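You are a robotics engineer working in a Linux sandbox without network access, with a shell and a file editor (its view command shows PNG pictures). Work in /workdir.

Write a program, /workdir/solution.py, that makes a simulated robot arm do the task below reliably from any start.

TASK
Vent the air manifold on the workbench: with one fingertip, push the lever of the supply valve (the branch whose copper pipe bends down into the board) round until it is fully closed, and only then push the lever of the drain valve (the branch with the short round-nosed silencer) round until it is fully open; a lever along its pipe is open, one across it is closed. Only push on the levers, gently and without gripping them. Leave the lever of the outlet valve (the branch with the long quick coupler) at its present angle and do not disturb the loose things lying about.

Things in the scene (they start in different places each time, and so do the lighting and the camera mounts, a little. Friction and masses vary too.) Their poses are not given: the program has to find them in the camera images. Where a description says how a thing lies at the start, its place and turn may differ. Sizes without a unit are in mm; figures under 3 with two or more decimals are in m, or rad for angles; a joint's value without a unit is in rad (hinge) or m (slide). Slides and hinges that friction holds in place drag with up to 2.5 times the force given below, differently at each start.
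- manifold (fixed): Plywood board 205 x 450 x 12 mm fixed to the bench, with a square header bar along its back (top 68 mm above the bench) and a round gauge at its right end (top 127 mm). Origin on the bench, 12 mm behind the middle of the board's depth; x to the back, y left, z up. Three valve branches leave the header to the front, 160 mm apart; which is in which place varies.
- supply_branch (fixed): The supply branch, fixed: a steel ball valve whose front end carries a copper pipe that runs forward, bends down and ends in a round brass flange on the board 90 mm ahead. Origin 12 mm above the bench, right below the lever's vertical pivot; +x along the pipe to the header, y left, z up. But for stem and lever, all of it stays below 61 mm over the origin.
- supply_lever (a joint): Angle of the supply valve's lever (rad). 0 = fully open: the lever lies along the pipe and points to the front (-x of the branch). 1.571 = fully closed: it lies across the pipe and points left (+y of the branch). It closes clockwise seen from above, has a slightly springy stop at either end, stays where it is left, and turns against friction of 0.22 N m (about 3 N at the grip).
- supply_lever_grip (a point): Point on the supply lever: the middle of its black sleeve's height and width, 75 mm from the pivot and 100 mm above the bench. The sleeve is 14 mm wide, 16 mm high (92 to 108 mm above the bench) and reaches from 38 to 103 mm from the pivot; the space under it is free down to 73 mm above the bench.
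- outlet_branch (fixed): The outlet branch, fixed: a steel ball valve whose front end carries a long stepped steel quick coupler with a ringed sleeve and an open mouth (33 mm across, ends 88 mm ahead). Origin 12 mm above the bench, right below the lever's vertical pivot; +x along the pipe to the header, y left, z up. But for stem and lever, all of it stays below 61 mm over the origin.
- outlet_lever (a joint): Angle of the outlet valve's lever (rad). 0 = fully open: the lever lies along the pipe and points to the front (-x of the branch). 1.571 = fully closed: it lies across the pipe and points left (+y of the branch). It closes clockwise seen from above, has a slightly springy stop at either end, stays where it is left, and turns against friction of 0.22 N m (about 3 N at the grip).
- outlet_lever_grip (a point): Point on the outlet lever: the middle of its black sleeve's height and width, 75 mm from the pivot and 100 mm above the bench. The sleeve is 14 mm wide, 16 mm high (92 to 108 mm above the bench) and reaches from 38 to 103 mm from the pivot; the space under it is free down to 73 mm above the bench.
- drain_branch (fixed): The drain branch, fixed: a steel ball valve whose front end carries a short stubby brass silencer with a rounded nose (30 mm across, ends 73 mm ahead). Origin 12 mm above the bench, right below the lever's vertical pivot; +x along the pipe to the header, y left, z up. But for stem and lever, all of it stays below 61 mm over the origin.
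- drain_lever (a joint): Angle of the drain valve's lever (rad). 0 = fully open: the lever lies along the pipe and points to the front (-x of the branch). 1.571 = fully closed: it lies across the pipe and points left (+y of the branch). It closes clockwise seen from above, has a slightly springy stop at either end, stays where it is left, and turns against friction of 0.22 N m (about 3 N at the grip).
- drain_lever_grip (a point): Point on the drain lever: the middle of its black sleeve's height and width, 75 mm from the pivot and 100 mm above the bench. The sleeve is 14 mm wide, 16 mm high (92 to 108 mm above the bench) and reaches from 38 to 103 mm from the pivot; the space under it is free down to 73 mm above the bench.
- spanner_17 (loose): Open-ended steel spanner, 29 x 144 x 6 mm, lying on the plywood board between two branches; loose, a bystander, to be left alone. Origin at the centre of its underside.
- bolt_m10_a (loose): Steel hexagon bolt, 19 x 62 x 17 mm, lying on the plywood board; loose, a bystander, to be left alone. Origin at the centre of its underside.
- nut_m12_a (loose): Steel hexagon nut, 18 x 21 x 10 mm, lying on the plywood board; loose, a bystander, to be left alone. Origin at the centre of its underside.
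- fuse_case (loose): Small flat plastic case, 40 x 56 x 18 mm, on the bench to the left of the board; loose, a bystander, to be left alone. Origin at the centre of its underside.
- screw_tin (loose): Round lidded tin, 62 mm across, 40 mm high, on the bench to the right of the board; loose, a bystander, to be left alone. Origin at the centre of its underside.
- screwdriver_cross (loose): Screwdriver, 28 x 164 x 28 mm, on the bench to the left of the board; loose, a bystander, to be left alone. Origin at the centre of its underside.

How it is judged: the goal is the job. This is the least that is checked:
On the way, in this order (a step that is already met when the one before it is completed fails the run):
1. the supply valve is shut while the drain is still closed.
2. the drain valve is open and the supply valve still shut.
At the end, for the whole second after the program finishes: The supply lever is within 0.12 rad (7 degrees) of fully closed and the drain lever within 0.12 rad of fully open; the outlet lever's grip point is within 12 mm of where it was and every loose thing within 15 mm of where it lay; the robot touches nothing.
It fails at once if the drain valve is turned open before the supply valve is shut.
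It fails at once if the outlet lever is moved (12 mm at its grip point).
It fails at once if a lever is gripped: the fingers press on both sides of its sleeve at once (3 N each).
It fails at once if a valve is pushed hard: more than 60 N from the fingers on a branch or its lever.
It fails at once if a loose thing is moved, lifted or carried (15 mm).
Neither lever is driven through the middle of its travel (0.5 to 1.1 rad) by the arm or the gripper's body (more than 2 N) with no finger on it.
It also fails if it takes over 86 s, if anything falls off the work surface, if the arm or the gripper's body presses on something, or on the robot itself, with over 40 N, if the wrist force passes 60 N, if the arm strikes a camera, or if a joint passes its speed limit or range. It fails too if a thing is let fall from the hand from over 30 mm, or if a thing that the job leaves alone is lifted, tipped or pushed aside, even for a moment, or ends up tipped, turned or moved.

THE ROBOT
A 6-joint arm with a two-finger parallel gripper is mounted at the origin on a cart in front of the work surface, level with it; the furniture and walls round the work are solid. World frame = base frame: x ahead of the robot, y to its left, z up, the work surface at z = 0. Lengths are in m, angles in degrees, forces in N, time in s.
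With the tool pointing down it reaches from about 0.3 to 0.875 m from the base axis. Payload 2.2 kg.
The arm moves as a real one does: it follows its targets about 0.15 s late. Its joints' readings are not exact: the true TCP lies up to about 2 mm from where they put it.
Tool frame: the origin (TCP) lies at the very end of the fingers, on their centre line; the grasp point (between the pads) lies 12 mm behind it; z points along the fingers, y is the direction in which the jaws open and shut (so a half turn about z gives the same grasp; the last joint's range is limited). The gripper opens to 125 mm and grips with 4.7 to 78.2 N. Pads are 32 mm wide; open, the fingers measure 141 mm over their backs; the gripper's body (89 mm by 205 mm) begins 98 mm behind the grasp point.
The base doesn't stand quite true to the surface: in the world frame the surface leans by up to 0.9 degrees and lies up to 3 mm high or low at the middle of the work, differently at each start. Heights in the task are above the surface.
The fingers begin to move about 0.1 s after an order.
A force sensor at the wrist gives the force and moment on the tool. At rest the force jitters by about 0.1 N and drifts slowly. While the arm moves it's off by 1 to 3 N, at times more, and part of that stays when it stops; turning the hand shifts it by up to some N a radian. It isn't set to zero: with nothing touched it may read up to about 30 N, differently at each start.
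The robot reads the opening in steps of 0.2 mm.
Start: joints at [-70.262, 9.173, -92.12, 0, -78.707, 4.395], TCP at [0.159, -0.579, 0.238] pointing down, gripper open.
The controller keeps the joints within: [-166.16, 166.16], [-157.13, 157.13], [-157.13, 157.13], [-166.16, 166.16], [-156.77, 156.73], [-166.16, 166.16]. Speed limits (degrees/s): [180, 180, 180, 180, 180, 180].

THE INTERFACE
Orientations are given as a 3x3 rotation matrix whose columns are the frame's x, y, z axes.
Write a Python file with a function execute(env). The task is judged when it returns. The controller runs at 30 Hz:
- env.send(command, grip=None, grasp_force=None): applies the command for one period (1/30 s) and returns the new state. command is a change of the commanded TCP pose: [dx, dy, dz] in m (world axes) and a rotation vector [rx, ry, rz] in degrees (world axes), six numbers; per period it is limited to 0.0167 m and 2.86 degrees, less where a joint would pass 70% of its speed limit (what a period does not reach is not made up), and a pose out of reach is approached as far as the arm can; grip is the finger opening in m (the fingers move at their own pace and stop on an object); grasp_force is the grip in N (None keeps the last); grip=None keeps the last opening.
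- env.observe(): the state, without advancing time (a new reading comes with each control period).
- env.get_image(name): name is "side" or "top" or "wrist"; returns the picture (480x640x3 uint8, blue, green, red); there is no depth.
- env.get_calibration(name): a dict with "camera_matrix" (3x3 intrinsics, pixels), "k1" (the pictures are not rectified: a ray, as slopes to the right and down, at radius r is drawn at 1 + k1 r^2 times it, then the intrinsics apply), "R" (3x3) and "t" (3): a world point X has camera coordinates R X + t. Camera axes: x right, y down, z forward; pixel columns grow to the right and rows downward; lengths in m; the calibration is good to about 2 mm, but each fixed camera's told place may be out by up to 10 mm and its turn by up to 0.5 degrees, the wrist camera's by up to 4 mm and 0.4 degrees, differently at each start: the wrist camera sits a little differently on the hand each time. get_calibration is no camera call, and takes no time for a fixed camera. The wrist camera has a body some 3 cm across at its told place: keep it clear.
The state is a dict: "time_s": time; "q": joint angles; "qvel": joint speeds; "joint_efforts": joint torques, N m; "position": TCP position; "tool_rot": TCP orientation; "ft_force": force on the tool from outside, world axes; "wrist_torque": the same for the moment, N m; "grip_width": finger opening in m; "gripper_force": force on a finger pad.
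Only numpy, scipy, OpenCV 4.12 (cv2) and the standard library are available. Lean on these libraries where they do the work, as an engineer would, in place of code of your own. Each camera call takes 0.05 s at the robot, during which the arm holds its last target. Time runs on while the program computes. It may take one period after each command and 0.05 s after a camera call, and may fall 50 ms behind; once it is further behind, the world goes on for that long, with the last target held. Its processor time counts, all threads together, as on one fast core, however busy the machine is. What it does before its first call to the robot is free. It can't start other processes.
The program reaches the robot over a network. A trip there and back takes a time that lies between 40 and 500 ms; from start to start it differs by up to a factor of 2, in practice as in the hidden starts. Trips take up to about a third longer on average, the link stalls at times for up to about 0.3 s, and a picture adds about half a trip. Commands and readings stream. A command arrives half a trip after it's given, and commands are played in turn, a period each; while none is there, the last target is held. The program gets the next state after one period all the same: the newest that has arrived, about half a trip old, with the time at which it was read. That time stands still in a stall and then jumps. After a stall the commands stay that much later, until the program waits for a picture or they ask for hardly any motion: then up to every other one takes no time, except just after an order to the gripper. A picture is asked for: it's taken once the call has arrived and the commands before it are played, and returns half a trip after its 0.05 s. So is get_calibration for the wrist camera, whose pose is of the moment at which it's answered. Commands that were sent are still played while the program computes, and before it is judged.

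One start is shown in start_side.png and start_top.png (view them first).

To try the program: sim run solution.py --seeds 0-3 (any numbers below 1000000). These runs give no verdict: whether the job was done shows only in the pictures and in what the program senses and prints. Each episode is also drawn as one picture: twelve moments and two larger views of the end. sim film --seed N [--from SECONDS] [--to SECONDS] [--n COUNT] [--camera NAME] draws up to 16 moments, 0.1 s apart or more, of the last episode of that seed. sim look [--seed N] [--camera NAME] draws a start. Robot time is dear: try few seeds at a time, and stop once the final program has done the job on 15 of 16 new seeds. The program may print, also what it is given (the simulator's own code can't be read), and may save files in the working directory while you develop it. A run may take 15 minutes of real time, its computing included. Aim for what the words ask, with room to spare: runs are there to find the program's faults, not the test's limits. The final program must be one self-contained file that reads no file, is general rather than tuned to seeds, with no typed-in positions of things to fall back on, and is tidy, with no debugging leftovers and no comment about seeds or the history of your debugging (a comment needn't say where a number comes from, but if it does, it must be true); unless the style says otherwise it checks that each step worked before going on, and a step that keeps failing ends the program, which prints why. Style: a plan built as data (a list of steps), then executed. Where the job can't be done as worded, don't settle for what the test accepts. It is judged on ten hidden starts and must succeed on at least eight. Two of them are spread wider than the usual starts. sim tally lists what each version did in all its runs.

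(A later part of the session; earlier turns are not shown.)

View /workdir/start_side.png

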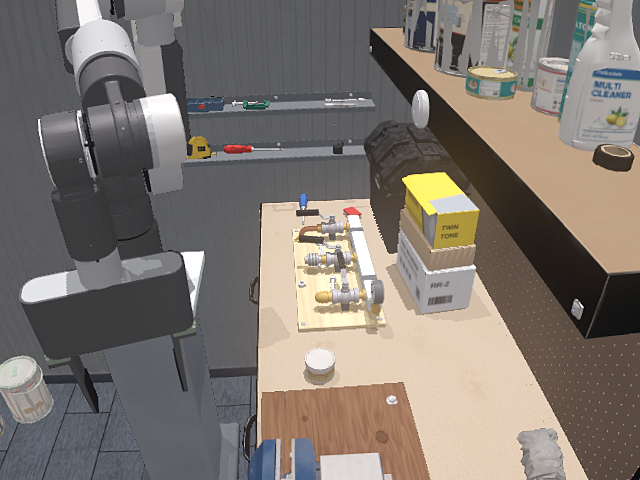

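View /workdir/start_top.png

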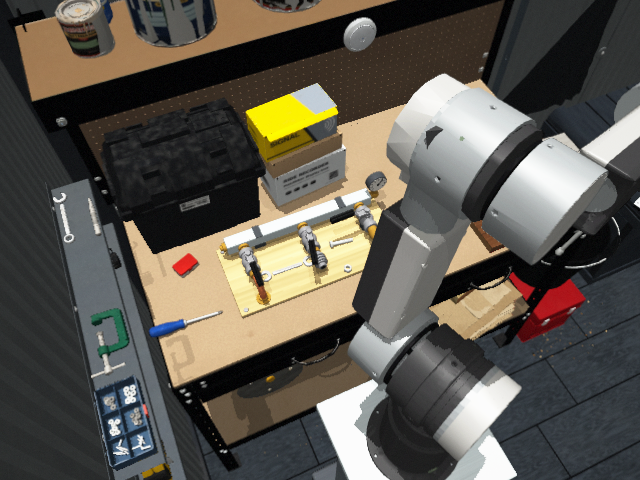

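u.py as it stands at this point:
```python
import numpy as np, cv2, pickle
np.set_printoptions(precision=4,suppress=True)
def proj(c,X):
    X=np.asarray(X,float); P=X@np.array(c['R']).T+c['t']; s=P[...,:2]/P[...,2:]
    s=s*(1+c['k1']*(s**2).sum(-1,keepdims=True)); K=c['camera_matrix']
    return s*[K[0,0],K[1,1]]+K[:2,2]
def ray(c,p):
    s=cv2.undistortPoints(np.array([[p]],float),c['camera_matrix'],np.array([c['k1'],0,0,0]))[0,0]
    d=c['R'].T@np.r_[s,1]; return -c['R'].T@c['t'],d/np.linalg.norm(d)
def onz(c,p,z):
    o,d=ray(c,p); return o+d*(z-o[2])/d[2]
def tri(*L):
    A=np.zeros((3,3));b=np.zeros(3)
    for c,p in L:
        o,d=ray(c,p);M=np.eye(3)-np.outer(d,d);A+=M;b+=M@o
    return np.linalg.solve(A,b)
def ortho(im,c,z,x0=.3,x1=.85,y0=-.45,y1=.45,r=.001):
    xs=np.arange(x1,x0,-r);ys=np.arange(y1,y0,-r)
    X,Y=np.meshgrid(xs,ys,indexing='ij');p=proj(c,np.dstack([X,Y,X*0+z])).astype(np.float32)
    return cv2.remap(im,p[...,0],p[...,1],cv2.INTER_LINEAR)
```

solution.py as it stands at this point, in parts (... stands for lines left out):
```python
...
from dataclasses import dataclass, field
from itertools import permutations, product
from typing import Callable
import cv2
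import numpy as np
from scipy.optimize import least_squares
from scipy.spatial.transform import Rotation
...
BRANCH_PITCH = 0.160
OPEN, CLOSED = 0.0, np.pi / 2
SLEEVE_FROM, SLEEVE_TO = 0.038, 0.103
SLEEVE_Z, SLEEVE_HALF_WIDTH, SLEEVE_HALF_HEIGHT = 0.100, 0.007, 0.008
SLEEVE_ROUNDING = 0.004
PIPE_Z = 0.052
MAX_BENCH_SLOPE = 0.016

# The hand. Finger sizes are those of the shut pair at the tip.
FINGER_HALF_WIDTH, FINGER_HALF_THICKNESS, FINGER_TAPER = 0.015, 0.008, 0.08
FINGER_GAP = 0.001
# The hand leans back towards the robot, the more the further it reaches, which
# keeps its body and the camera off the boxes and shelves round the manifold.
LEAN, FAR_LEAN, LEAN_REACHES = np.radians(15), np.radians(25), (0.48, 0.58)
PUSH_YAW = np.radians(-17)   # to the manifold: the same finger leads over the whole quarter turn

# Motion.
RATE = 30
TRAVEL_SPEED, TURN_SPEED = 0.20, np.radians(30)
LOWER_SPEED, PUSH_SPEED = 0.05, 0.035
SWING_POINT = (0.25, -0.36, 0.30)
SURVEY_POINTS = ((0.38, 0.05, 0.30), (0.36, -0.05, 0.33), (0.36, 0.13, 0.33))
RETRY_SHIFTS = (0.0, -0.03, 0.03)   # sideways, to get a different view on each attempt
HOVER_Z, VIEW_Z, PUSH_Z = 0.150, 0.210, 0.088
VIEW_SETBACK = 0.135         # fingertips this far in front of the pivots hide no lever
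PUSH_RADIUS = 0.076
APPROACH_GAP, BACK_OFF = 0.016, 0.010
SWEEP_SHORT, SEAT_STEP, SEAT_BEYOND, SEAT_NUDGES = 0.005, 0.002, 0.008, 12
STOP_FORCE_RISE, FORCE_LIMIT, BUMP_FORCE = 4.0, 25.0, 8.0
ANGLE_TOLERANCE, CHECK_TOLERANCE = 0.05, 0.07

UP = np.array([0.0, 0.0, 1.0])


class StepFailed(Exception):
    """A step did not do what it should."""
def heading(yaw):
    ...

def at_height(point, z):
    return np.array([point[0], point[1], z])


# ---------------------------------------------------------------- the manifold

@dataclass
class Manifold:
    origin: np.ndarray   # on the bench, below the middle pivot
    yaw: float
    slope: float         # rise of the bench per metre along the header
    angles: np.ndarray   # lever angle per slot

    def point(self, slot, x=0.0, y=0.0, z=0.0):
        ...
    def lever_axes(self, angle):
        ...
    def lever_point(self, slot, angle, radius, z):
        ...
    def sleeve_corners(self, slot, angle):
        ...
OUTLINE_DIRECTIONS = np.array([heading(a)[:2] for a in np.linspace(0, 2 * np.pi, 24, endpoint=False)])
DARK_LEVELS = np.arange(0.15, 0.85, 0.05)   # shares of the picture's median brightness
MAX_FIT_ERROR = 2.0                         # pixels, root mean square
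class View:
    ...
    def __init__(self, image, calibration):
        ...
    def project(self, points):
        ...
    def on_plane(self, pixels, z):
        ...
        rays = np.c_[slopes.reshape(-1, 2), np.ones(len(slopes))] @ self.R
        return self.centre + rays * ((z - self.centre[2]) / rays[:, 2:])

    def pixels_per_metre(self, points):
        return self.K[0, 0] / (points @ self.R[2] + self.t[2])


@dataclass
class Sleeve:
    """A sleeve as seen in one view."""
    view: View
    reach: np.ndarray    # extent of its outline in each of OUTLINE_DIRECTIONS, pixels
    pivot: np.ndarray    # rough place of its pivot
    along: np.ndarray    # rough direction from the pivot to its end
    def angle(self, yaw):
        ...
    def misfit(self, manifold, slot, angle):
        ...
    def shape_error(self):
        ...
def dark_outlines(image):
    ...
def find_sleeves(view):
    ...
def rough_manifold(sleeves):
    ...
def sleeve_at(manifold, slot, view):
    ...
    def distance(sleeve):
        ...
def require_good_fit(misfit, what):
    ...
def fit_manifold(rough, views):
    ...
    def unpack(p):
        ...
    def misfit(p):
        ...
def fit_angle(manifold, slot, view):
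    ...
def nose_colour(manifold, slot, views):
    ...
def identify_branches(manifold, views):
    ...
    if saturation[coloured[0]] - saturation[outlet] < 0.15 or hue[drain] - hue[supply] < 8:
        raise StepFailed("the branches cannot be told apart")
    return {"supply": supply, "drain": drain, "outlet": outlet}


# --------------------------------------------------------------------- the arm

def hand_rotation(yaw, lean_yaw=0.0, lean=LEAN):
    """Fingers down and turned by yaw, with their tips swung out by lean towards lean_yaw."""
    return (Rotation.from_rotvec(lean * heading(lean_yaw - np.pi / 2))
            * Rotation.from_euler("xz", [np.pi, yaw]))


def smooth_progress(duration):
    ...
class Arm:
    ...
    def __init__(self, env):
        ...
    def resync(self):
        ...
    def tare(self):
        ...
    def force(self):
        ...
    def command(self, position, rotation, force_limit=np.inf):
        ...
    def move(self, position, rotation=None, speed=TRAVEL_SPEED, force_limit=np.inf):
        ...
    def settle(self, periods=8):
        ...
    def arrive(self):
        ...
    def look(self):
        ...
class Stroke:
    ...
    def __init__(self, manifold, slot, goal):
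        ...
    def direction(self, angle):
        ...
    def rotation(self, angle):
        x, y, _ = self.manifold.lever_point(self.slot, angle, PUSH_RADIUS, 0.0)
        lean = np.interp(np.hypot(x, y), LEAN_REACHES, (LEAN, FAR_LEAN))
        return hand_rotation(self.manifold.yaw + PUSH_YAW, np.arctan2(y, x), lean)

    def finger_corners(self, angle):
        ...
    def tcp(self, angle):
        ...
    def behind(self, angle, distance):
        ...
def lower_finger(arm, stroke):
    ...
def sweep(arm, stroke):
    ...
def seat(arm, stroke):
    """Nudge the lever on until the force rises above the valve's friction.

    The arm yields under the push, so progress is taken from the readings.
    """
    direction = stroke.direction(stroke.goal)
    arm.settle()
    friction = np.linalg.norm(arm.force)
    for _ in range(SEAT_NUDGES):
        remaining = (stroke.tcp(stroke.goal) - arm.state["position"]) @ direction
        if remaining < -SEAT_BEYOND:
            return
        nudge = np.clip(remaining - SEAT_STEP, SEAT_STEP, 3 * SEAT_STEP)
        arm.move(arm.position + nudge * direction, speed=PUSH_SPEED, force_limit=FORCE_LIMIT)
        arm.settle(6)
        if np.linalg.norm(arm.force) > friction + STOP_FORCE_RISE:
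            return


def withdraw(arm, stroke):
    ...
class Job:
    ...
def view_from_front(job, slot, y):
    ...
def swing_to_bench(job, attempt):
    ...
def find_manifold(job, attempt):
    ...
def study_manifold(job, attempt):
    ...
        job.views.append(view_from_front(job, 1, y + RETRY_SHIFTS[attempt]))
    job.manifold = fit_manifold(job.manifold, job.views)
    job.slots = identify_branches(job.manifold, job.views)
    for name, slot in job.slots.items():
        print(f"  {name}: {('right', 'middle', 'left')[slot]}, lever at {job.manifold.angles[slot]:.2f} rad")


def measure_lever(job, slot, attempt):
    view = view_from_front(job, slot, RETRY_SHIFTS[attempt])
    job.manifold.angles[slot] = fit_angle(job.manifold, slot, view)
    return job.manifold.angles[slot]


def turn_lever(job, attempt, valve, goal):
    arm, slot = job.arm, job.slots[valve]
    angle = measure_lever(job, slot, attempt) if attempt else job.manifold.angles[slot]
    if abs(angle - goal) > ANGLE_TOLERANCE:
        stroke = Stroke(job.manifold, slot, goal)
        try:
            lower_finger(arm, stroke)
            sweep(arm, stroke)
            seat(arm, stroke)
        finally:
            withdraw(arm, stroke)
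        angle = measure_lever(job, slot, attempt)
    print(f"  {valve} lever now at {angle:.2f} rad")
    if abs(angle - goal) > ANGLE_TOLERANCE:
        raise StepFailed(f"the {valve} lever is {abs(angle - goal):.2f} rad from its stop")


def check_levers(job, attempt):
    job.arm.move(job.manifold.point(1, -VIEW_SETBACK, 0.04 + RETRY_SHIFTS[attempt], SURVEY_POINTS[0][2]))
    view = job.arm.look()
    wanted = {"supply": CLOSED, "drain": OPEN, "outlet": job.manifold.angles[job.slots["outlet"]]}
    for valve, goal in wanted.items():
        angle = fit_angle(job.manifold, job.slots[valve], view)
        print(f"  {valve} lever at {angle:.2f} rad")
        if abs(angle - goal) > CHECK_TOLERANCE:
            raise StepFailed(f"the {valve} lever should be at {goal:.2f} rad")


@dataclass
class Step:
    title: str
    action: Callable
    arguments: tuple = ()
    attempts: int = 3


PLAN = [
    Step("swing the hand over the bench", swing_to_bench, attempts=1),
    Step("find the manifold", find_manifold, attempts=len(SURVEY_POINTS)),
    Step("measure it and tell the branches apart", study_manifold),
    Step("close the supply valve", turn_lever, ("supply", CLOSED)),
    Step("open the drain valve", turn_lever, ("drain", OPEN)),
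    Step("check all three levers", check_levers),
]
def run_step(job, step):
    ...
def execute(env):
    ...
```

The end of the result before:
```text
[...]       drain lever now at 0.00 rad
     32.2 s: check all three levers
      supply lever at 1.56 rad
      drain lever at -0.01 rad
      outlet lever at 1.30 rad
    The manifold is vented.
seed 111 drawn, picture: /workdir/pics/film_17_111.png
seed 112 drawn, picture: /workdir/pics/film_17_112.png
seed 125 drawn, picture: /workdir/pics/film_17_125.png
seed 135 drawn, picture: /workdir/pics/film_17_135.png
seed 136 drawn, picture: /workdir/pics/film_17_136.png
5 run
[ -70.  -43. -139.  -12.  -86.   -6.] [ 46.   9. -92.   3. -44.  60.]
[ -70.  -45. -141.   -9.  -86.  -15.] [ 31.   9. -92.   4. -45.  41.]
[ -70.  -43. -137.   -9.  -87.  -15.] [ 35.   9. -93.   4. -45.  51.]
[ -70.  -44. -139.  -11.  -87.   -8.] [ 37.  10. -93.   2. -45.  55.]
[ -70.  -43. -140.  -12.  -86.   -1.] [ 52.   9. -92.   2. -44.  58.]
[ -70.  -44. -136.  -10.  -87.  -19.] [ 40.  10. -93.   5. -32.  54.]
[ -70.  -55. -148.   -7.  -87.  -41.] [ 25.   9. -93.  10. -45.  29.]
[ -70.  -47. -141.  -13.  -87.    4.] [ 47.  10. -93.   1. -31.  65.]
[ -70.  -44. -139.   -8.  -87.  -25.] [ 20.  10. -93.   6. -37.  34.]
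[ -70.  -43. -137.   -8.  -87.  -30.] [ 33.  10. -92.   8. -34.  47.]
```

```bash
cd /workdir; sim film --seed 112 --from 21 --to 28 --n 8 --camera side;  python3 -c "
from u import *
import glob, solution as S
I=[]
for f in sorted(glob.glob('d/r_*'))[-10:]:
    L,V=pickle.load(open(f,'rb'))
    q=np.array([l[1]['q'] for l in L]);k=q[:,2].argmin();print(q[k,2],L[k][1]['position'])
    if len(V)==7:
        v=S.View(*V[0]);im=v.image.copy()
        for s in v.sleeves: cv2.circle(im,tuple(v.project([s.pivot+s.along*.07+[0,0,.1]])[0].astype(int)),3,(0,0,255),-1)
        I.append(im)
cv2.imwrite('m.png',cv2.resize(np.hstack(I),None,fx=1.4,fy=1.4))"; ls -t pics | head -1
```

View /workdir/m.png

```text
picture: /workdir/pics/part_0_112.png
-138.7711728778091 [ 0.4272 -0.1105  0.0863]
-141.0722169478851 [0.4215 0.0083 0.0898]
-137.23945452428399 [ 0.4494 -0.0396  0.0925]
-139.23459049725437 [ 0.4308 -0.0483  0.0953]
-139.75561423827583 [0.4269 0.0616 0.0905]
-135.78387892814217 [0.3947 0.0224 0.2105]
-147.52386217395988 [ 0.3765 -0.044   0.0854]
-141.42447279913304 [0.42   0.0364 0.0884]
-138.7811784147747 [ 0.4338 -0.0865  0.0875]
-136.50897545794268 [0.3874 0.0333 0.2101]
part_0_112.png
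```

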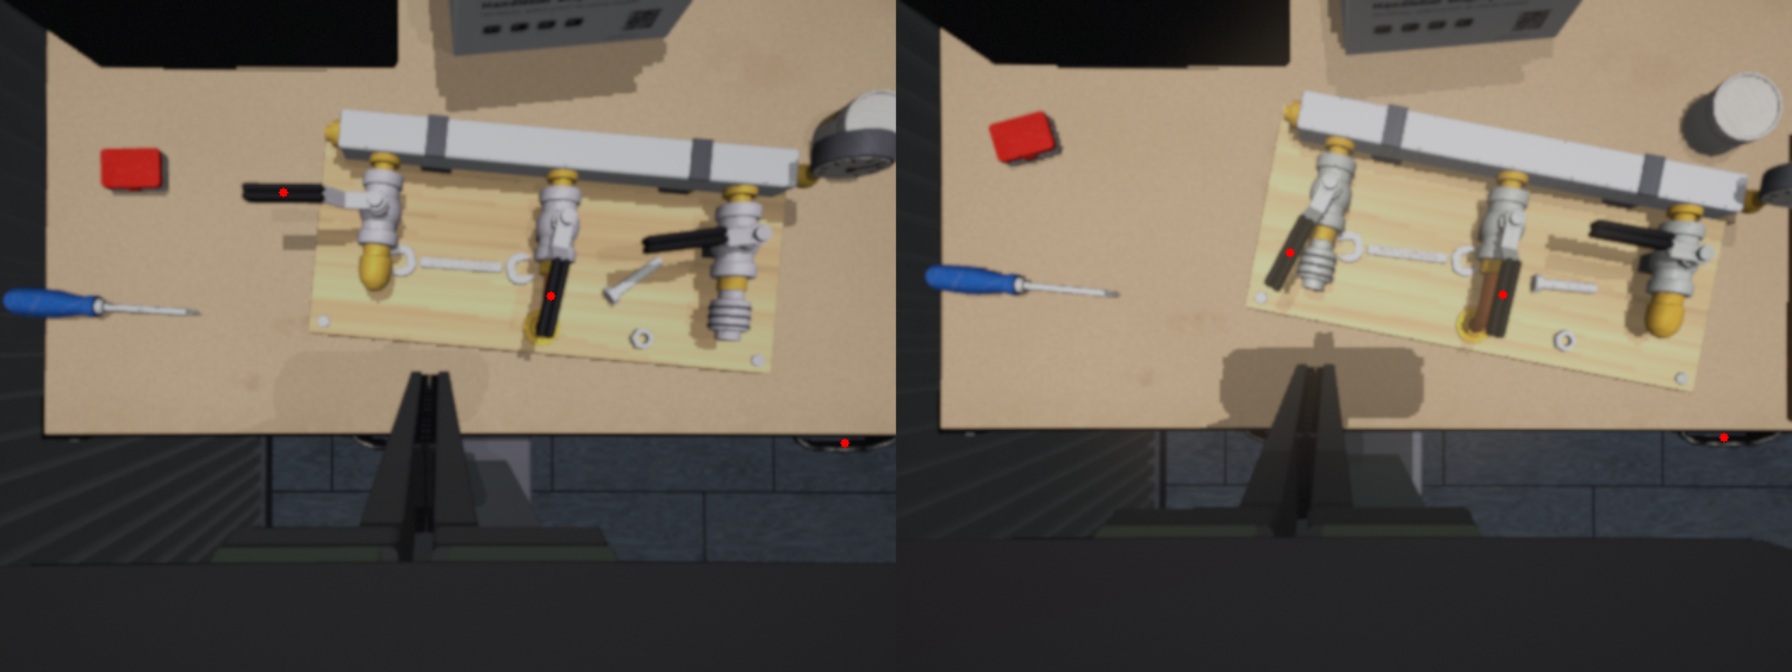

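View /workdir/pics/part_0_112.png

```bash
cd /workdir; python3 - <<'E'
s=open('solution.py').read()
s=s.replace("((0.38, 0.05, 0.30), (0.36, -0.05, 0.33), (0.36, 0.13, 0.33))","((0.38, 0.0, 0.30), (0.36, -0.14, 0.30), (0.36, 0.14, 0.30))")
s=s.replace("LEAN, FAR_LEAN, LEAN_REACHES = np.radians(15), np.radians(25), (0.48, 0.58)\n","PUSH_REACHES, PUSH_LEANS = (0.38, 0.58), np.radians((5, 25))\nVIEW_LEAN = np.radians(15)   # makes the wrist camera look straight down\n")
s=s.replace("LEAN_REACHES, (LEAN, FAR_LEAN))","PUSH_REACHES, PUSH_LEANS)").replace("lean=LEAN)","lean=VIEW_LEAN)")
s=s.replace("SWEEP_SHORT, SEAT_STEP, SEAT_BEYOND, SEAT_NUDGES = 0.005, 0.002, 0.008, 12\n","""SWEEP_SHORT = 0.005          # the sweep ends this far before the expected stop
SEAT_NEAR, SEAT_BEYOND = 0.002, 0.008   # the stop is felt for from this far before to this far past it
FINE_NUDGE, COARSE_NUDGE, MAX_NUDGES = 0.0012, 0.006, 14
""")
s=s.replace("range(SEAT_NUDGES)","range(MAX_NUDGES)").replace("np.clip(remaining - SEAT_STEP, SEAT_STEP, 3 * SEAT_STEP)","np.clip(remaining - SEAT_NEAR, FINE_NUDGE, COARSE_NUDGE)")
s=s.replace("= 4.0, 25.0, 8.0","= 3.0, 25.0, 8.0")
s=s.replace("ANGLE_TOLERANCE, CHECK_TOLERANCE = 0.05, 0.07","ANGLE_TOLERANCE = 0.05")
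a=s.index('def check_levers'); b=s.index('@dataclass\nclass Step:')
s=s[:a]+'''def check_unmoved(job, attempt, valve):
    slot = job.slots[valve]
    before, now = job.manifold.angles[slot], measure_lever(job, slot, attempt)
    print(f"  {valve} lever at {now:.2f} rad")
    if abs(now - before) > ANGLE_TOLERANCE:
        raise StepFailed(f"the {valve} lever has moved from {before:.2f} rad")


'''+s[b:]
s=s.replace('''    Step("check all three levers", check_levers),
''','''    Step("confirm that the supply is still shut", check_unmoved, ("supply",)),
    Step("confirm that the outlet is as it was", check_unmoved, ("outlet",)),
''')
a=s.index('def measure_lever'); b=s.index('def check_unmoved')
s=s[:a]+'''def measure_lever(job, slot, attempt):
    return fit_angle(job.manifold, slot, view_from_front(job, slot, RETRY_SHIFTS[attempt]))


def turn_lever(job, attempt, valve, goal):
    arm, slot, angles = job.arm, job.slots[valve], job.manifold.angles
    if attempt:
        angles[slot] = measure_lever(job, slot, attempt)
    if abs(angles[slot] - goal) > ANGLE_TOLERANCE:
        stroke = Stroke(job.manifold, slot, goal)
        try:
            lower_finger(arm, stroke)
            sweep(arm, stroke)
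            seat(arm, stroke)
        finally:
            withdraw(arm, stroke)
        angles[slot] = measure_lever(job, slot, attempt)
    print(f"  {valve} lever now at {angles[slot]:.2f} rad")
    if abs(angles[slot] - goal) > ANGLE_TOLERANCE:
        raise StepFailed(f"the {valve} lever is {abs(angles[slot] - goal):.2f} rad from its stop")


'''+s[b:]
open('solution.py','w').write(s)
E
cat solution.py
```

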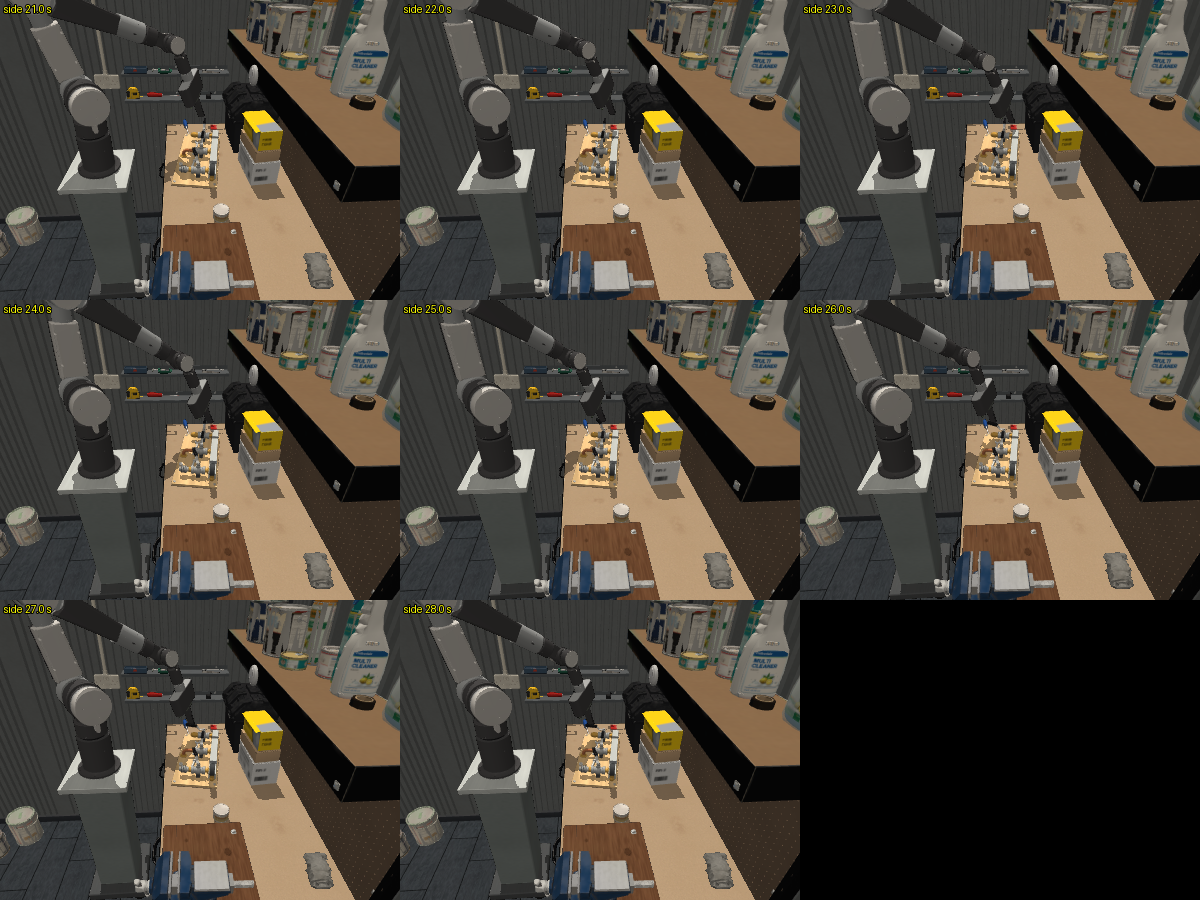

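```text
"""Vent the air manifold: close the supply valve, then open the drain valve.

The wrist camera finds the three black lever sleeves, which give the manifold's
pose and the lever angles; the colours of the branch ends tell the valves apart.
Each lever is pushed round with one finger of the shut gripper until the wrist
sensor feels the end stop, and is then checked in a new picture.

Lengths are in m, forces in N, lever angles and yaws in rad.
"""
from dataclasses import dataclass, field
from itertools import permutations, product
from typing import Callable

import cv2
import numpy as np
from scipy.optimize import least_squares
from scipy.spatial.transform import Rotation

# The manifold. Slots 0, 1, 2 are its branches from right to left.
BRANCH_PITCH = 0.160
OPEN, CLOSED = 0.0, np.pi / 2
SLEEVE_FROM, SLEEVE_TO = 0.038, 0.103
SLEEVE_Z, SLEEVE_HALF_WIDTH, SLEEVE_HALF_HEIGHT = 0.100, 0.007, 0.008
SLEEVE_ROUNDING = 0.004
PIPE_Z = 0.052
MAX_BENCH_SLOPE = 0.016

# The hand. Finger sizes are those of the shut pair at the tip.
FINGER_HALF_WIDTH, FINGER_HALF_THICKNESS, FINGER_TAPER = 0.015, 0.008, 0.08
FINGER_GAP = 0.001
# The hand leans back towards the robot, the more the further it reaches, which
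# keeps its body and the camera off the boxes and shelves round the manifold.
PUSH_REACHES, PUSH_LEANS = (0.38, 0.58), np.radians((5, 25))
VIEW_LEAN = np.radians(15)   # makes the wrist camera look straight down
PUSH_YAW = np.radians(-17)   # to the manifold: the same finger leads over the whole quarter turn

# Motion.
RATE = 30
TRAVEL_SPEED, TURN_SPEED = 0.20, np.radians(30)
LOWER_SPEED, PUSH_SPEED = 0.05, 0.035
SWING_POINT = (0.25, -0.36, 0.30)
SURVEY_POINTS = ((0.38, 0.0, 0.30), (0.36, -0.14, 0.30), (0.36, 0.14, 0.30))
RETRY_SHIFTS = (0.0, -0.03, 0.03)   # sideways, to get a different view on each attempt
HOVER_Z, VIEW_Z, PUSH_Z = 0.150, 0.210, 0.088
VIEW_SETBACK = 0.135         # fingertips this far in front of the pivots hide no lever
PUSH_RADIUS = 0.076
APPROACH_GAP, BACK_OFF = 0.016, 0.010
SWEEP_SHORT = 0.005          # the sweep ends this far before the expected stop
SEAT_NEAR, SEAT_BEYOND = 0.002, 0.008   # the stop is felt for from this far before to this far past it
FINE_NUDGE, COARSE_NUDGE, MAX_NUDGES = 0.0012, 0.006, 14
STOP_FORCE_RISE, FORCE_LIMIT, BUMP_FORCE = 3.0, 25.0, 8.0
ANGLE_TOLERANCE = 0.05

UP = np.array([0.0, 0.0, 1.0])


class StepFailed(Exception):
    """A step did not do what it should."""


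def heading(yaw):
    return np.array([np.cos(yaw), np.sin(yaw), 0.0])


def at_height(point, z):
    return np.array([point[0], point[1], z])


# ---------------------------------------------------------------- the manifold

@dataclass
class Manifold:
    origin: np.ndarray   # on the bench, below the middle pivot
    yaw: float
    slope: float         # rise of the bench per metre along the header
    angles: np.ndarray   # lever angle per slot

    def point(self, slot, x=0.0, y=0.0, z=0.0):
        """World point from coordinates in a branch's frame, z above the bench."""
        y += (slot - 1) * BRANCH_PITCH
        return (self.origin + x * heading(self.yaw) + y * heading(self.yaw + np.pi / 2)
                + (z + self.slope * y) * UP)

    def lever_axes(self, angle):
        """Unit vectors along a lever and in the direction in which it closes."""
        return heading(self.yaw + np.pi - angle), heading(self.yaw + np.pi / 2 - angle)

    def lever_point(self, slot, angle, radius, z):
        return self.point(slot, -radius * np.cos(angle), radius * np.sin(angle), z)

    def sleeve_corners(self, slot, angle):
        """Centres of the eight rounded corners of a sleeve."""
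        along, across = self.lever_axes(angle)
        r = SLEEVE_ROUNDING
        corners = np.array(list(product((SLEEVE_FROM + r, SLEEVE_TO - r),
                                        (r - SLEEVE_HALF_WIDTH, SLEEVE_HALF_WIDTH - r),
                                        (r - SLEEVE_HALF_HEIGHT, SLEEVE_HALF_HEIGHT - r))))
        return self.lever_point(slot, angle, 0.0, SLEEVE_Z) + corners @ np.array([along, across, UP])


# ---------------------------------------------------------------------- vision

OUTLINE_DIRECTIONS = np.array([heading(a)[:2] for a in np.linspace(0, 2 * np.pi, 24, endpoint=False)])
DARK_LEVELS = np.arange(0.15, 0.85, 0.05)   # shares of the picture's median brightness
MAX_FIT_ERROR = 2.0                         # pixels, root mean square


class View:
    """A wrist picture with its calibration and the sleeves found in it."""

    def __init__(self, image, calibration):
        self.image = image
        self.K = np.array(calibration["camera_matrix"], float)
        self.distortion = np.array([calibration["k1"], 0, 0, 0], float)
        self.R = np.array(calibration["R"], float)
        self.t = np.array(calibration["t"], float)
        self.rvec = cv2.Rodrigues(self.R)[0]
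        self.centre = -self.R.T @ self.t
        self.sleeves = find_sleeves(self)

    def project(self, points):
        return cv2.projectPoints(np.asarray(points, float), self.rvec, self.t,
                                 self.K, self.distortion)[0].reshape(-1, 2)

    def on_plane(self, pixels, z):
        slopes = cv2.undistortPoints(np.asarray(pixels, float).reshape(-1, 1, 2), self.K, self.distortion)
        rays = np.c_[slopes.reshape(-1, 2), np.ones(len(slopes))] @ self.R
        return self.centre + rays * ((z - self.centre[2]) / rays[:, 2:])

    def pixels_per_metre(self, points):
        return self.K[0, 0] / (points @ self.R[2] + self.t[2])


@dataclass
class Sleeve:
    """A sleeve as seen in one view."""
    view: View
    reach: np.ndarray    # extent of its outline in each of OUTLINE_DIRECTIONS, pixels
    pivot: np.ndarray    # rough place of its pivot
    along: np.ndarray    # rough direction from the pivot to its end

    def angle(self, yaw):
        x, y = self.along @ heading(yaw), self.along @ heading(yaw + np.pi / 2)
        return np.arctan2(y, -x)

    def misfit(self, manifold, slot, angle):
        """Modelled minus seen outline in pixels, less the even shrinkage due to the threshold."""
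        corners = manifold.sleeve_corners(slot, angle)
        rounding = SLEEVE_ROUNDING * self.view.pixels_per_metre(corners)
        modelled = self.view.project(corners) @ OUTLINE_DIRECTIONS.T + rounding[:, None]
        difference = modelled.max(axis=0) - self.reach
        return difference - difference.mean()

    def shape_error(self):
        """How far the outline is from a sleeve's, whatever its place, in pixels."""
        misfit = self.misfit(Manifold(self.pivot, 0.0, 0.0, None), 1, self.angle(0.0))
        shift = np.linalg.lstsq(OUTLINE_DIRECTIONS, misfit, rcond=None)[0]
        return np.std(misfit - OUTLINE_DIRECTIONS @ shift)


def dark_outlines(image):
    """Outlines of dark blobs at many thresholds, since glare can turn a black sleeve grey."""
    brightness = image.max(axis=2).astype(np.float32)
    chroma = brightness - image.min(axis=2)
    height, width = brightness.shape
    disc = cv2.getStructuringElement(cv2.MORPH_ELLIPSE, (5, 5))
    for shade in (brightness, brightness + chroma):   # the second sets sleeves off from shadows on wood
        shade = cv2.morphologyEx(shade, cv2.MORPH_OPEN, np.ones((3, 3), np.uint8))
        shade = cv2.morphologyEx(shade, cv2.MORPH_CLOSE, disc)
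        for threshold in DARK_LEVELS * np.median(shade[:height // 2]):
            dark = (shade < threshold).astype(np.uint8)
            for contour in cv2.findContours(dark, cv2.RETR_EXTERNAL, cv2.CHAIN_APPROX_SIMPLE)[0]:
                x, y, w, h = cv2.boundingRect(contour)
                if 25 < max(w, h) < 130 and min(x, y, width - x - w, height - y - h) >= 2:
                    yield contour.reshape(-1, 2)


def find_sleeves(view):
    """The most sleeve-like outline at each place where there is one."""
    candidates = []
    for pixels in dark_outlines(view.image):
        flat = view.on_plane(pixels, SLEEVE_Z)[:, :2].astype(np.float32)
        centre, (a, b), turn = cv2.minAreaRect(flat)
        if 0.056 < max(a, b) < 0.080 and 0.010 < min(a, b) < 0.028 and cv2.contourArea(flat) > 0.7 * a * b:
            along = heading(np.radians(turn if a > b else turn + 90))
            along *= np.sign(along[1] - along[0])   # levers point between front and left
            pivot = at_height(centre, 0.0) - along * (SLEEVE_FROM + SLEEVE_TO) / 2
            candidates.append(Sleeve(view, (pixels @ OUTLINE_DIRECTIONS.T).max(axis=0), pivot, along))
    sleeves = []
    for sleeve in sorted(candidates, key=Sleeve.shape_error):
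        if sleeve.shape_error() > MAX_FIT_ERROR:
            break
        if all(np.linalg.norm(sleeve.pivot - other.pivot) > 0.012 for other in sleeves):
            sleeves.append(sleeve)
    return sleeves


def rough_manifold(sleeves):
    """The manifold from three sleeves whose pivots stand in an evenly spaced row."""
    best, best_error = None, 0.015
    for row in permutations(sleeves, 3):
        pivots = np.array([sleeve.pivot for sleeve in row])
        span = pivots[2] - pivots[0]
        if span[1] < abs(span[0]):
            continue
        yaw = np.arctan2(-span[0], span[1])
        manifold = Manifold(pivots.mean(axis=0), yaw, 0.0, np.array([s.angle(yaw) for s in row]))
        error = max(np.linalg.norm(pivots[slot] - manifold.point(slot)) for slot in range(3))
        if error < best_error:
            best, best_error = manifold, error
    if best is None:
        raise StepFailed(f"no row of three levers among the {len(sleeves)} sleeves seen")
    return best


def sleeve_at(manifold, slot, view):
    """The view's sleeve that belongs to a slot, or None."""
    def distance(sleeve):
        return np.linalg.norm((sleeve.pivot - manifold.point(slot))[:2])

    return min((s for s in view.sleeves if distance(s) < 0.015), key=distance, default=None)


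def require_good_fit(misfit, what):
    error = np.sqrt(np.mean(np.square(misfit)))
    if error > MAX_FIT_ERROR:
        raise StepFailed(f"the model of {what} is {error:.1f} pixels off the pictures")


def fit_manifold(rough, views):
    """Fit the manifold's pose and lever angles to the sleeve outlines of all views."""
    seen = [(slot, s) for slot in range(3) for view in views if (s := sleeve_at(rough, slot, view))]

    def unpack(p):
        return Manifold(p[:3].copy(), p[3], p[4], p[5:].copy())

    def misfit(p):
        manifold = unpack(p)
        return np.concatenate([s.misfit(manifold, slot, manifold.angles[slot]) for slot, s in seen])

    start = np.r_[rough.origin, rough.yaw, rough.slope, rough.angles]
    limit = np.r_[np.full(4, np.inf), MAX_BENCH_SLOPE, np.full(3, np.inf)]
    fit = least_squares(misfit, start, bounds=(-limit, limit), loss="soft_l1", x_scale="jac", max_nfev=20)
    require_good_fit(fit.fun, "the manifold")
    return unpack(fit.x)


def fit_angle(manifold, slot, view):
    """The angle of one lever of a manifold whose pose is known."""
    sleeve = sleeve_at(manifold, slot, view)
    if sleeve is None:
        raise StepFailed("the lever is not to be seen")
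    fit = least_squares(lambda p: sleeve.misfit(manifold, slot, p[0]),
                        [sleeve.angle(manifold.yaw)], loss="soft_l1", max_nfev=20)
    require_good_fit(fit.fun, "the lever")
    return fit.x[0]


def nose_colour(manifold, slot, views):
    """Hue (degrees) and saturation of a branch's front end, where no lever hides it."""
    points = [manifold.point(slot, x, y, PIPE_Z)
              for x, y in product(np.linspace(-0.068, -0.054, 8), np.linspace(-0.004, 0.004, 5))]
    samples = []
    for view in views:
        height, width = view.image.shape[:2]
        hidden = np.zeros((height, width), np.uint8)
        for other, angle in enumerate(manifold.angles):
            corners = manifold.sleeve_corners(other, angle)
            hull = cv2.convexHull(np.rint(view.project(corners)).astype(np.int32))
            rim = SLEEVE_ROUNDING * view.pixels_per_metre(corners).max() + 1
            cv2.fillConvexPoly(hidden, hull, 1)
            cv2.polylines(hidden, [hull], True, 1, int(2 * rim) + 1)
        samples += [view.image[v, u] for u, v in np.rint(view.project(points)).astype(int)
                    if 0 <= u < width and 0 <= v < height and not hidden[v, u]]
    if len(samples) < 15:
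        raise StepFailed("a branch's front end is hidden")
    colour = np.median(samples, axis=0).astype(np.float32)
    hue, saturation, _ = cv2.cvtColor(colour[None, None], cv2.COLOR_BGR2HSV)[0, 0]
    return (hue + 180) % 360 - 180, saturation


def identify_branches(manifold, views):
    """Map each valve's name to its slot: steel is the greyest, and copper is redder than brass."""
    hue, saturation = np.array([nose_colour(manifold, slot, views) for slot in range(3)]).T
    outlet, *coloured = np.argsort(saturation)
    supply, drain = sorted(coloured, key=lambda slot: hue[slot])
    if saturation[coloured[0]] - saturation[outlet] < 0.15 or hue[drain] - hue[supply] < 8:
        raise StepFailed("the branches cannot be told apart")
    return {"supply": supply, "drain": drain, "outlet": outlet}


# --------------------------------------------------------------------- the arm

def hand_rotation(yaw, lean_yaw=0.0, lean=VIEW_LEAN):
    """Fingers down and turned by yaw, with their tips swung out by lean towards lean_yaw."""
    return (Rotation.from_rotvec(lean * heading(lean_yaw - np.pi / 2))
            * Rotation.from_euler("xz", [np.pi, yaw]))


def smooth_progress(duration):
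    """Progress from 0 to 1, one value per period, starting and ending at rest."""
    u = np.linspace(0, 1, max(int(np.ceil(duration * RATE)), 4) + 1)[1:]
    return (1 - np.cos(np.pi * u)) / 2


class Arm:
    """Streams motions and keeps track of the commanded pose."""

    def __init__(self, env):
        self.env = env
        self.state = env.observe()
        self.resync()
        self.tare()

    def resync(self):
        """Take the pose read at rest as the commanded one."""
        self.position = np.array(self.state["position"])
        self.rotation = Rotation.from_matrix(self.state["tool_rot"])

    def tare(self):
        self.force_zero = np.array(self.state["ft_force"])

    @property
    def force(self):
        return self.state["ft_force"] - self.force_zero

    def command(self, position, rotation, force_limit=np.inf):
        turn = (rotation * self.rotation.inv()).as_rotvec(degrees=True)
        self.state = self.env.send(np.r_[position - self.position, turn], grip=FINGER_GAP)
        self.position, self.rotation = position, rotation
        if np.linalg.norm(self.force) > force_limit:
            raise StepFailed(f"the hand met {np.linalg.norm(self.force):.0f} N")

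    def move(self, position, rotation=None, speed=TRAVEL_SPEED, force_limit=np.inf):
        """Move in a straight line at the given mean speed."""
        start, first = self.position, self.rotation
        shift = np.asarray(position) - start
        turn = np.zeros(3) if rotation is None else (rotation * first.inv()).as_rotvec()
        for u in smooth_progress(max(np.linalg.norm(shift) / speed, np.linalg.norm(turn) / TURN_SPEED)):
            self.command(start + u * shift, Rotation.from_rotvec(u * turn) * first, force_limit)

    def settle(self, periods=8):
        """Wait until all commands are played and the readings show their result."""
        for _ in range(periods):
            self.command(self.position, self.rotation)
        calibration = self.env.get_calibration("wrist")   # answered only after the commands before it
        self.command(self.position, self.rotation)
        return calibration

    def arrive(self):
        """Settle in free space and check that the hand is where it was sent."""
        self.settle()
        miss = np.linalg.norm(self.state["position"] - self.position)
        if miss > 0.004:
            self.resync()
            raise StepFailed(f"the hand stopped {1000 * miss:.0f} mm from its target")

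    def look(self):
        calibration = self.settle(12)
        return View(self.env.get_image("wrist"), calibration)


# -------------------------------------------------------------- pushing a lever

class Stroke:
    """The fingertip's way round one lever to one of its stops."""

    def __init__(self, manifold, slot, goal):
        self.manifold, self.slot, self.goal = manifold, slot, goal
        self.sense = 1.0 if goal == CLOSED else -1.0
        self.first = self.behind(manifold.angles[slot], APPROACH_GAP)
        self.last = self.behind(goal, SWEEP_SHORT)

    def direction(self, angle):
        return self.sense * self.manifold.lever_axes(angle)[1]

    def rotation(self, angle):
        x, y, _ = self.manifold.lever_point(self.slot, angle, PUSH_RADIUS, 0.0)
        lean = np.interp(np.hypot(x, y), PUSH_REACHES, PUSH_LEANS)
        return hand_rotation(self.manifold.yaw + PUSH_YAW, np.arctan2(y, x), lean)

    def finger_corners(self, angle):
        """Where the fingers' four edges pass the sleeve's flank, relative to the TCP."""
        flank = SLEEVE_HALF_HEIGHT - SLEEVE_ROUNDING
        sx, sy, z = np.array(list(product((-1, 1), (-1, 1), (SLEEVE_Z - flank, SLEEVE_Z + flank)))).T
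        rotation = self.rotation(angle)
        tips = rotation.apply(np.c_[sx * FINGER_HALF_WIDTH, sy * FINGER_HALF_THICKNESS, np.zeros(8)])
        edges = rotation.apply(np.c_[np.zeros(8), sy * FINGER_TAPER, -np.ones(8)])
        return tips + edges * ((z - PUSH_Z - tips[:, 2]) / edges[:, 2])[:, None]

    def tcp(self, angle):
        """The TCP position at which the finger touches the lever at this angle."""
        direction = self.direction(angle)
        standoff = (self.finger_corners(angle) @ direction).max() + SLEEVE_HALF_WIDTH
        return self.manifold.lever_point(self.slot, angle, PUSH_RADIUS, PUSH_Z) - standoff * direction

    def behind(self, angle, distance):
        """The angle that lies a given distance earlier on the fingertip's way."""
        return angle - self.sense * distance / PUSH_RADIUS


def lower_finger(arm, stroke):
    beside = stroke.tcp(stroke.first)
    arm.move(at_height(beside, HOVER_Z), stroke.rotation(stroke.first))
    arm.arrive()
    arm.tare()
    arm.move(beside, speed=LOWER_SPEED, force_limit=BUMP_FORCE)


def sweep(arm, stroke):
    """Carry the lever round to just short of its stop."""
    turn = stroke.last - stroke.first
    for u in smooth_progress(abs(turn) * PUSH_RADIUS / PUSH_SPEED):
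        angle = stroke.first + u * turn
        arm.command(stroke.tcp(angle), stroke.rotation(angle), FORCE_LIMIT)


def seat(arm, stroke):
    """Nudge the lever on until the force rises above the valve's friction.

    The arm yields under the push, so progress is taken from the readings.
    """
    direction = stroke.direction(stroke.goal)
    arm.settle()
    friction = np.linalg.norm(arm.force)
    for _ in range(MAX_NUDGES):
        remaining = (stroke.tcp(stroke.goal) - arm.state["position"]) @ direction
        if remaining < -SEAT_BEYOND:
            return
        nudge = np.clip(remaining - SEAT_NEAR, FINE_NUDGE, COARSE_NUDGE)
        arm.move(arm.position + nudge * direction, speed=PUSH_SPEED, force_limit=FORCE_LIMIT)
        arm.settle(6)
        if np.linalg.norm(arm.force) > friction + STOP_FORCE_RISE:
            return


def withdraw(arm, stroke):
    """Back the finger off the lever, wherever it has got to, and lift it."""
    here = np.array(arm.state["position"])
    angle = min(np.linspace(OPEN, CLOSED, 19), key=lambda a: np.linalg.norm(stroke.tcp(a) - here))
    arm.move(here - BACK_OFF * stroke.direction(angle), speed=PUSH_SPEED)
    arm.move(at_height(arm.position, HOVER_Z), speed=2 * LOWER_SPEED)


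# ------------------------------------------------------------------- the steps

@dataclass
class Job:
    arm: Arm
    manifold: Manifold = None
    views: list = field(default_factory=list)
    slots: dict = field(default_factory=dict)


def view_from_front(job, slot, y):
    """Take a picture from in front of a branch, y to its left."""
    manifold = job.manifold
    job.arm.move(manifold.point(slot, -VIEW_SETBACK, y, VIEW_Z), hand_rotation(manifold.yaw, manifold.yaw))
    return job.arm.look()


def swing_to_bench(job, attempt):
    arm = job.arm
    arm.move(SWING_POINT)
    arm.move(SURVEY_POINTS[0], hand_rotation(0.0))
    arm.settle(12)
    arm.resync()
    if np.linalg.norm(arm.position - SURVEY_POINTS[0]) > 0.03:
        raise StepFailed("the hand did not get over the bench")
    if arm.state["grip_width"] > FINGER_GAP + 0.002:
        raise StepFailed("the fingers did not shut")


def find_manifold(job, attempt):
    job.arm.move(SURVEY_POINTS[attempt], hand_rotation(0.0))
    job.views.append(job.arm.look())
    job.manifold = rough_manifold([s for view in job.views for s in view.sleeves])


def study_manifold(job, attempt):
    for y in (0.12, -0.07):
        job.views.append(view_from_front(job, 1, y + RETRY_SHIFTS[attempt]))
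    job.manifold = fit_manifold(job.manifold, job.views)
    job.slots = identify_branches(job.manifold, job.views)
    for name, slot in job.slots.items():
        print(f"  {name}: {('right', 'middle', 'left')[slot]}, lever at {job.manifold.angles[slot]:.2f} rad")


def measure_lever(job, slot, attempt):
    return fit_angle(job.manifold, slot, view_from_front(job, slot, RETRY_SHIFTS[attempt]))


def turn_lever(job, attempt, valve, goal):
    arm, slot, angles = job.arm, job.slots[valve], job.manifold.angles
    if attempt:
        angles[slot] = measure_lever(job, slot, attempt)
    if abs(angles[slot] - goal) > ANGLE_TOLERANCE:
        stroke = Stroke(job.manifold, slot, goal)
        try:
            lower_finger(arm, stroke)
            sweep(arm, stroke)
            seat(arm, stroke)
        finally:
            withdraw(arm, stroke)
        angles[slot] = measure_lever(job, slot, attempt)
    print(f"  {valve} lever now at {angles[slot]:.2f} rad")
    if abs(angles[slot] - goal) > ANGLE_TOLERANCE:
        raise StepFailed(f"the {valve} lever is {abs(angles[slot] - goal):.2f} rad from its stop")


def check_unmoved(job, attempt, valve):
    slot = job.slots[valve]
    before, now = job.manifold.angles[slot], measure_lever(job, slot, attempt)
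    print(f"  {valve} lever at {now:.2f} rad")
    if abs(now - before) > ANGLE_TOLERANCE:
        raise StepFailed(f"the {valve} lever has moved from {before:.2f} rad")


@dataclass
class Step:
    title: str
    action: Callable
    arguments: tuple = ()
    attempts: int = 3


PLAN = [
    Step("swing the hand over the bench", swing_to_bench, attempts=1),
    Step("find the manifold", find_manifold, attempts=len(SURVEY_POINTS)),
    Step("measure it and tell the branches apart", study_manifold),
    Step("close the supply valve", turn_lever, ("supply", CLOSED)),
    Step("open the drain valve", turn_lever, ("drain", OPEN)),
    Step("confirm that the supply is still shut", check_unmoved, ("supply",)),
    Step("confirm that the outlet is as it was", check_unmoved, ("outlet",)),
]


def run_step(job, step):
    for attempt in range(step.attempts):
        print(f"{job.arm.state['time_s']:5.1f} s: {step.title}")
        try:
            step.action(job, attempt, *step.arguments)
            return True
        except StepFailed as reason:
            print(f"  failed: {reason}")
    return False


def execute(env):
    cv2.setNumThreads(1)
    job = Job(Arm(env))
    for step in PLAN:
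        if not run_step(job, step):
            print(f"Stopped: could not {step.title}.")
            return
    print("The manifold is vented.")
```

```bash
cd /workdir; python3 - <<'E'
s=open('solution.py').read()
s=s.replace("STOP_FORCE_RISE, FORCE_LIMIT, BUMP_FORCE = 3.0, 25.0, 8.0\n","STOP_FORCE_RISE, MIN_STOP_FORCE = 3.0, 10.0\nFORCE_LIMIT, BUMP_FORCE = 25.0, 8.0   # while pushing, and while lowering the finger\n")
s=s.replace("    friction = np.linalg.norm(arm.force)\n","    stop_force = max(np.linalg.norm(arm.force) + STOP_FORCE_RISE, MIN_STOP_FORCE)\n")
s=s.replace("> friction + STOP_FORCE_RISE:","> stop_force:")
open('solution.py','w').write(s)
E
cat > inj.py <<'E'

_sw=sweep; _n=[0]
def sweep(arm,stroke):
    _n[0]+=1
    if _n[0]==1:
        stroke.last=stroke.goal-0.04; _sw(arm,stroke); raise StepFailed('injected: just short')
    if _n[0]==3:
        stroke.last=0.8; _sw(arm,stroke); raise StepFailed('injected: half way')
    _sw(arm,stroke)
E
cat solution.py inj.py wrap.py > dev.py; sim run dev.py --seeds 135,125 | grep -v 'rms 0'
```

```text
seed 135: ran (50.18 s, 0.2 s of it while the program computed)
  peaks (forces smoothed over 0.04 s; joint_speed as a share of its limit): {'wrist_N': 13.52, 'joint_speed': 0.53}
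  printed:
      0.0 s: swing the hand over the bench
      4.3 s: find the manifold
      5.0 s: measure it and tell the branches apart
        [ 0.4511 -0.0732 -0.0024] -0.013 -0.016
      supply: right, lever at 0.10 rad
      drain: middle, lever at 1.56 rad
      outlet: left, lever at 1.15 rad
      8.2 s: close the supply valve
      failed: injected: just short
     15.7 s: close the supply valve
       seat -6:0.3N/-0.2 -3:3.2N/-0.4 -1:3.0N/-0.2 1:3.9N/-0.1 1:5.2N/-0.1 2:9.0N/-0.3 2:13.8N/-0.4
      supply lever now at 1.55 rad
     26.2 s: open the drain valve
      failed: injected: half way
     33.0 s: open the drain valve
       seat -5:4.4N/0.1 -2:4.1N/0.1 -1:4.7N/-0.0 0:5.8N/-0.0 1:9.4N/-0.1 1:12.9N/-0.0
      drain lever now at 0.00 rad
     44.6 s: confirm that the supply is still shut
      supply lever at 1.54 rad
     46.1 s: confirm that the outlet is as it was
      outlet lever at 1.14 rad
    The manifold is vented.
seed 125: ran (51.66 s, 0.1 s of it while the program computed)
  peaks (forces smoothed over 0.04 s; joint_speed as a share of its limit): {'wrist_N': 17.09, 'joint_speed': 0.44}
  printed:
      0.0 s: swing the hand over the bench
      4.3 s: find the manifold
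      5.1 s: measure it and tell the branches apart
        [0.5273 0.0291 0.0019] 0.018 0.014
      supply: right, lever at 0.14 rad
      drain: left, lever at 1.50 rad
      outlet: middle, lever at 0.67 rad
      8.7 s: close the supply valve
      failed: injected: just short
     16.3 s: close the supply valve
       seat -8:7.2N/-1.5 -2:8.0N/-1.5 -1:8.2N/-1.5 0:8.1N/-1.5 1:9.9N/-1.6 2:16.7N/-1.8
      supply lever now at 1.58 rad
     26.8 s: open the drain valve
      failed: injected: half way
     34.3 s: open the drain valve
       seat -9:7.8N/3.9 -4:6.6N/3.8 -2:6.7N/3.7 -1:8.1N/3.8 -1:11.0N/3.9
      drain lever now at 0.01 rad
     45.9 s: confirm that the supply is still shut
      supply lever at 1.57 rad
     48.2 s: confirm that the outlet is as it was
      outlet lever at 0.67 rad
    The manifold is vented.
seed 125 drawn, picture: /workdir/pics/film_19_125.png
seed 135 drawn, picture: /workdir/pics/film_19_135.png
2 run
```

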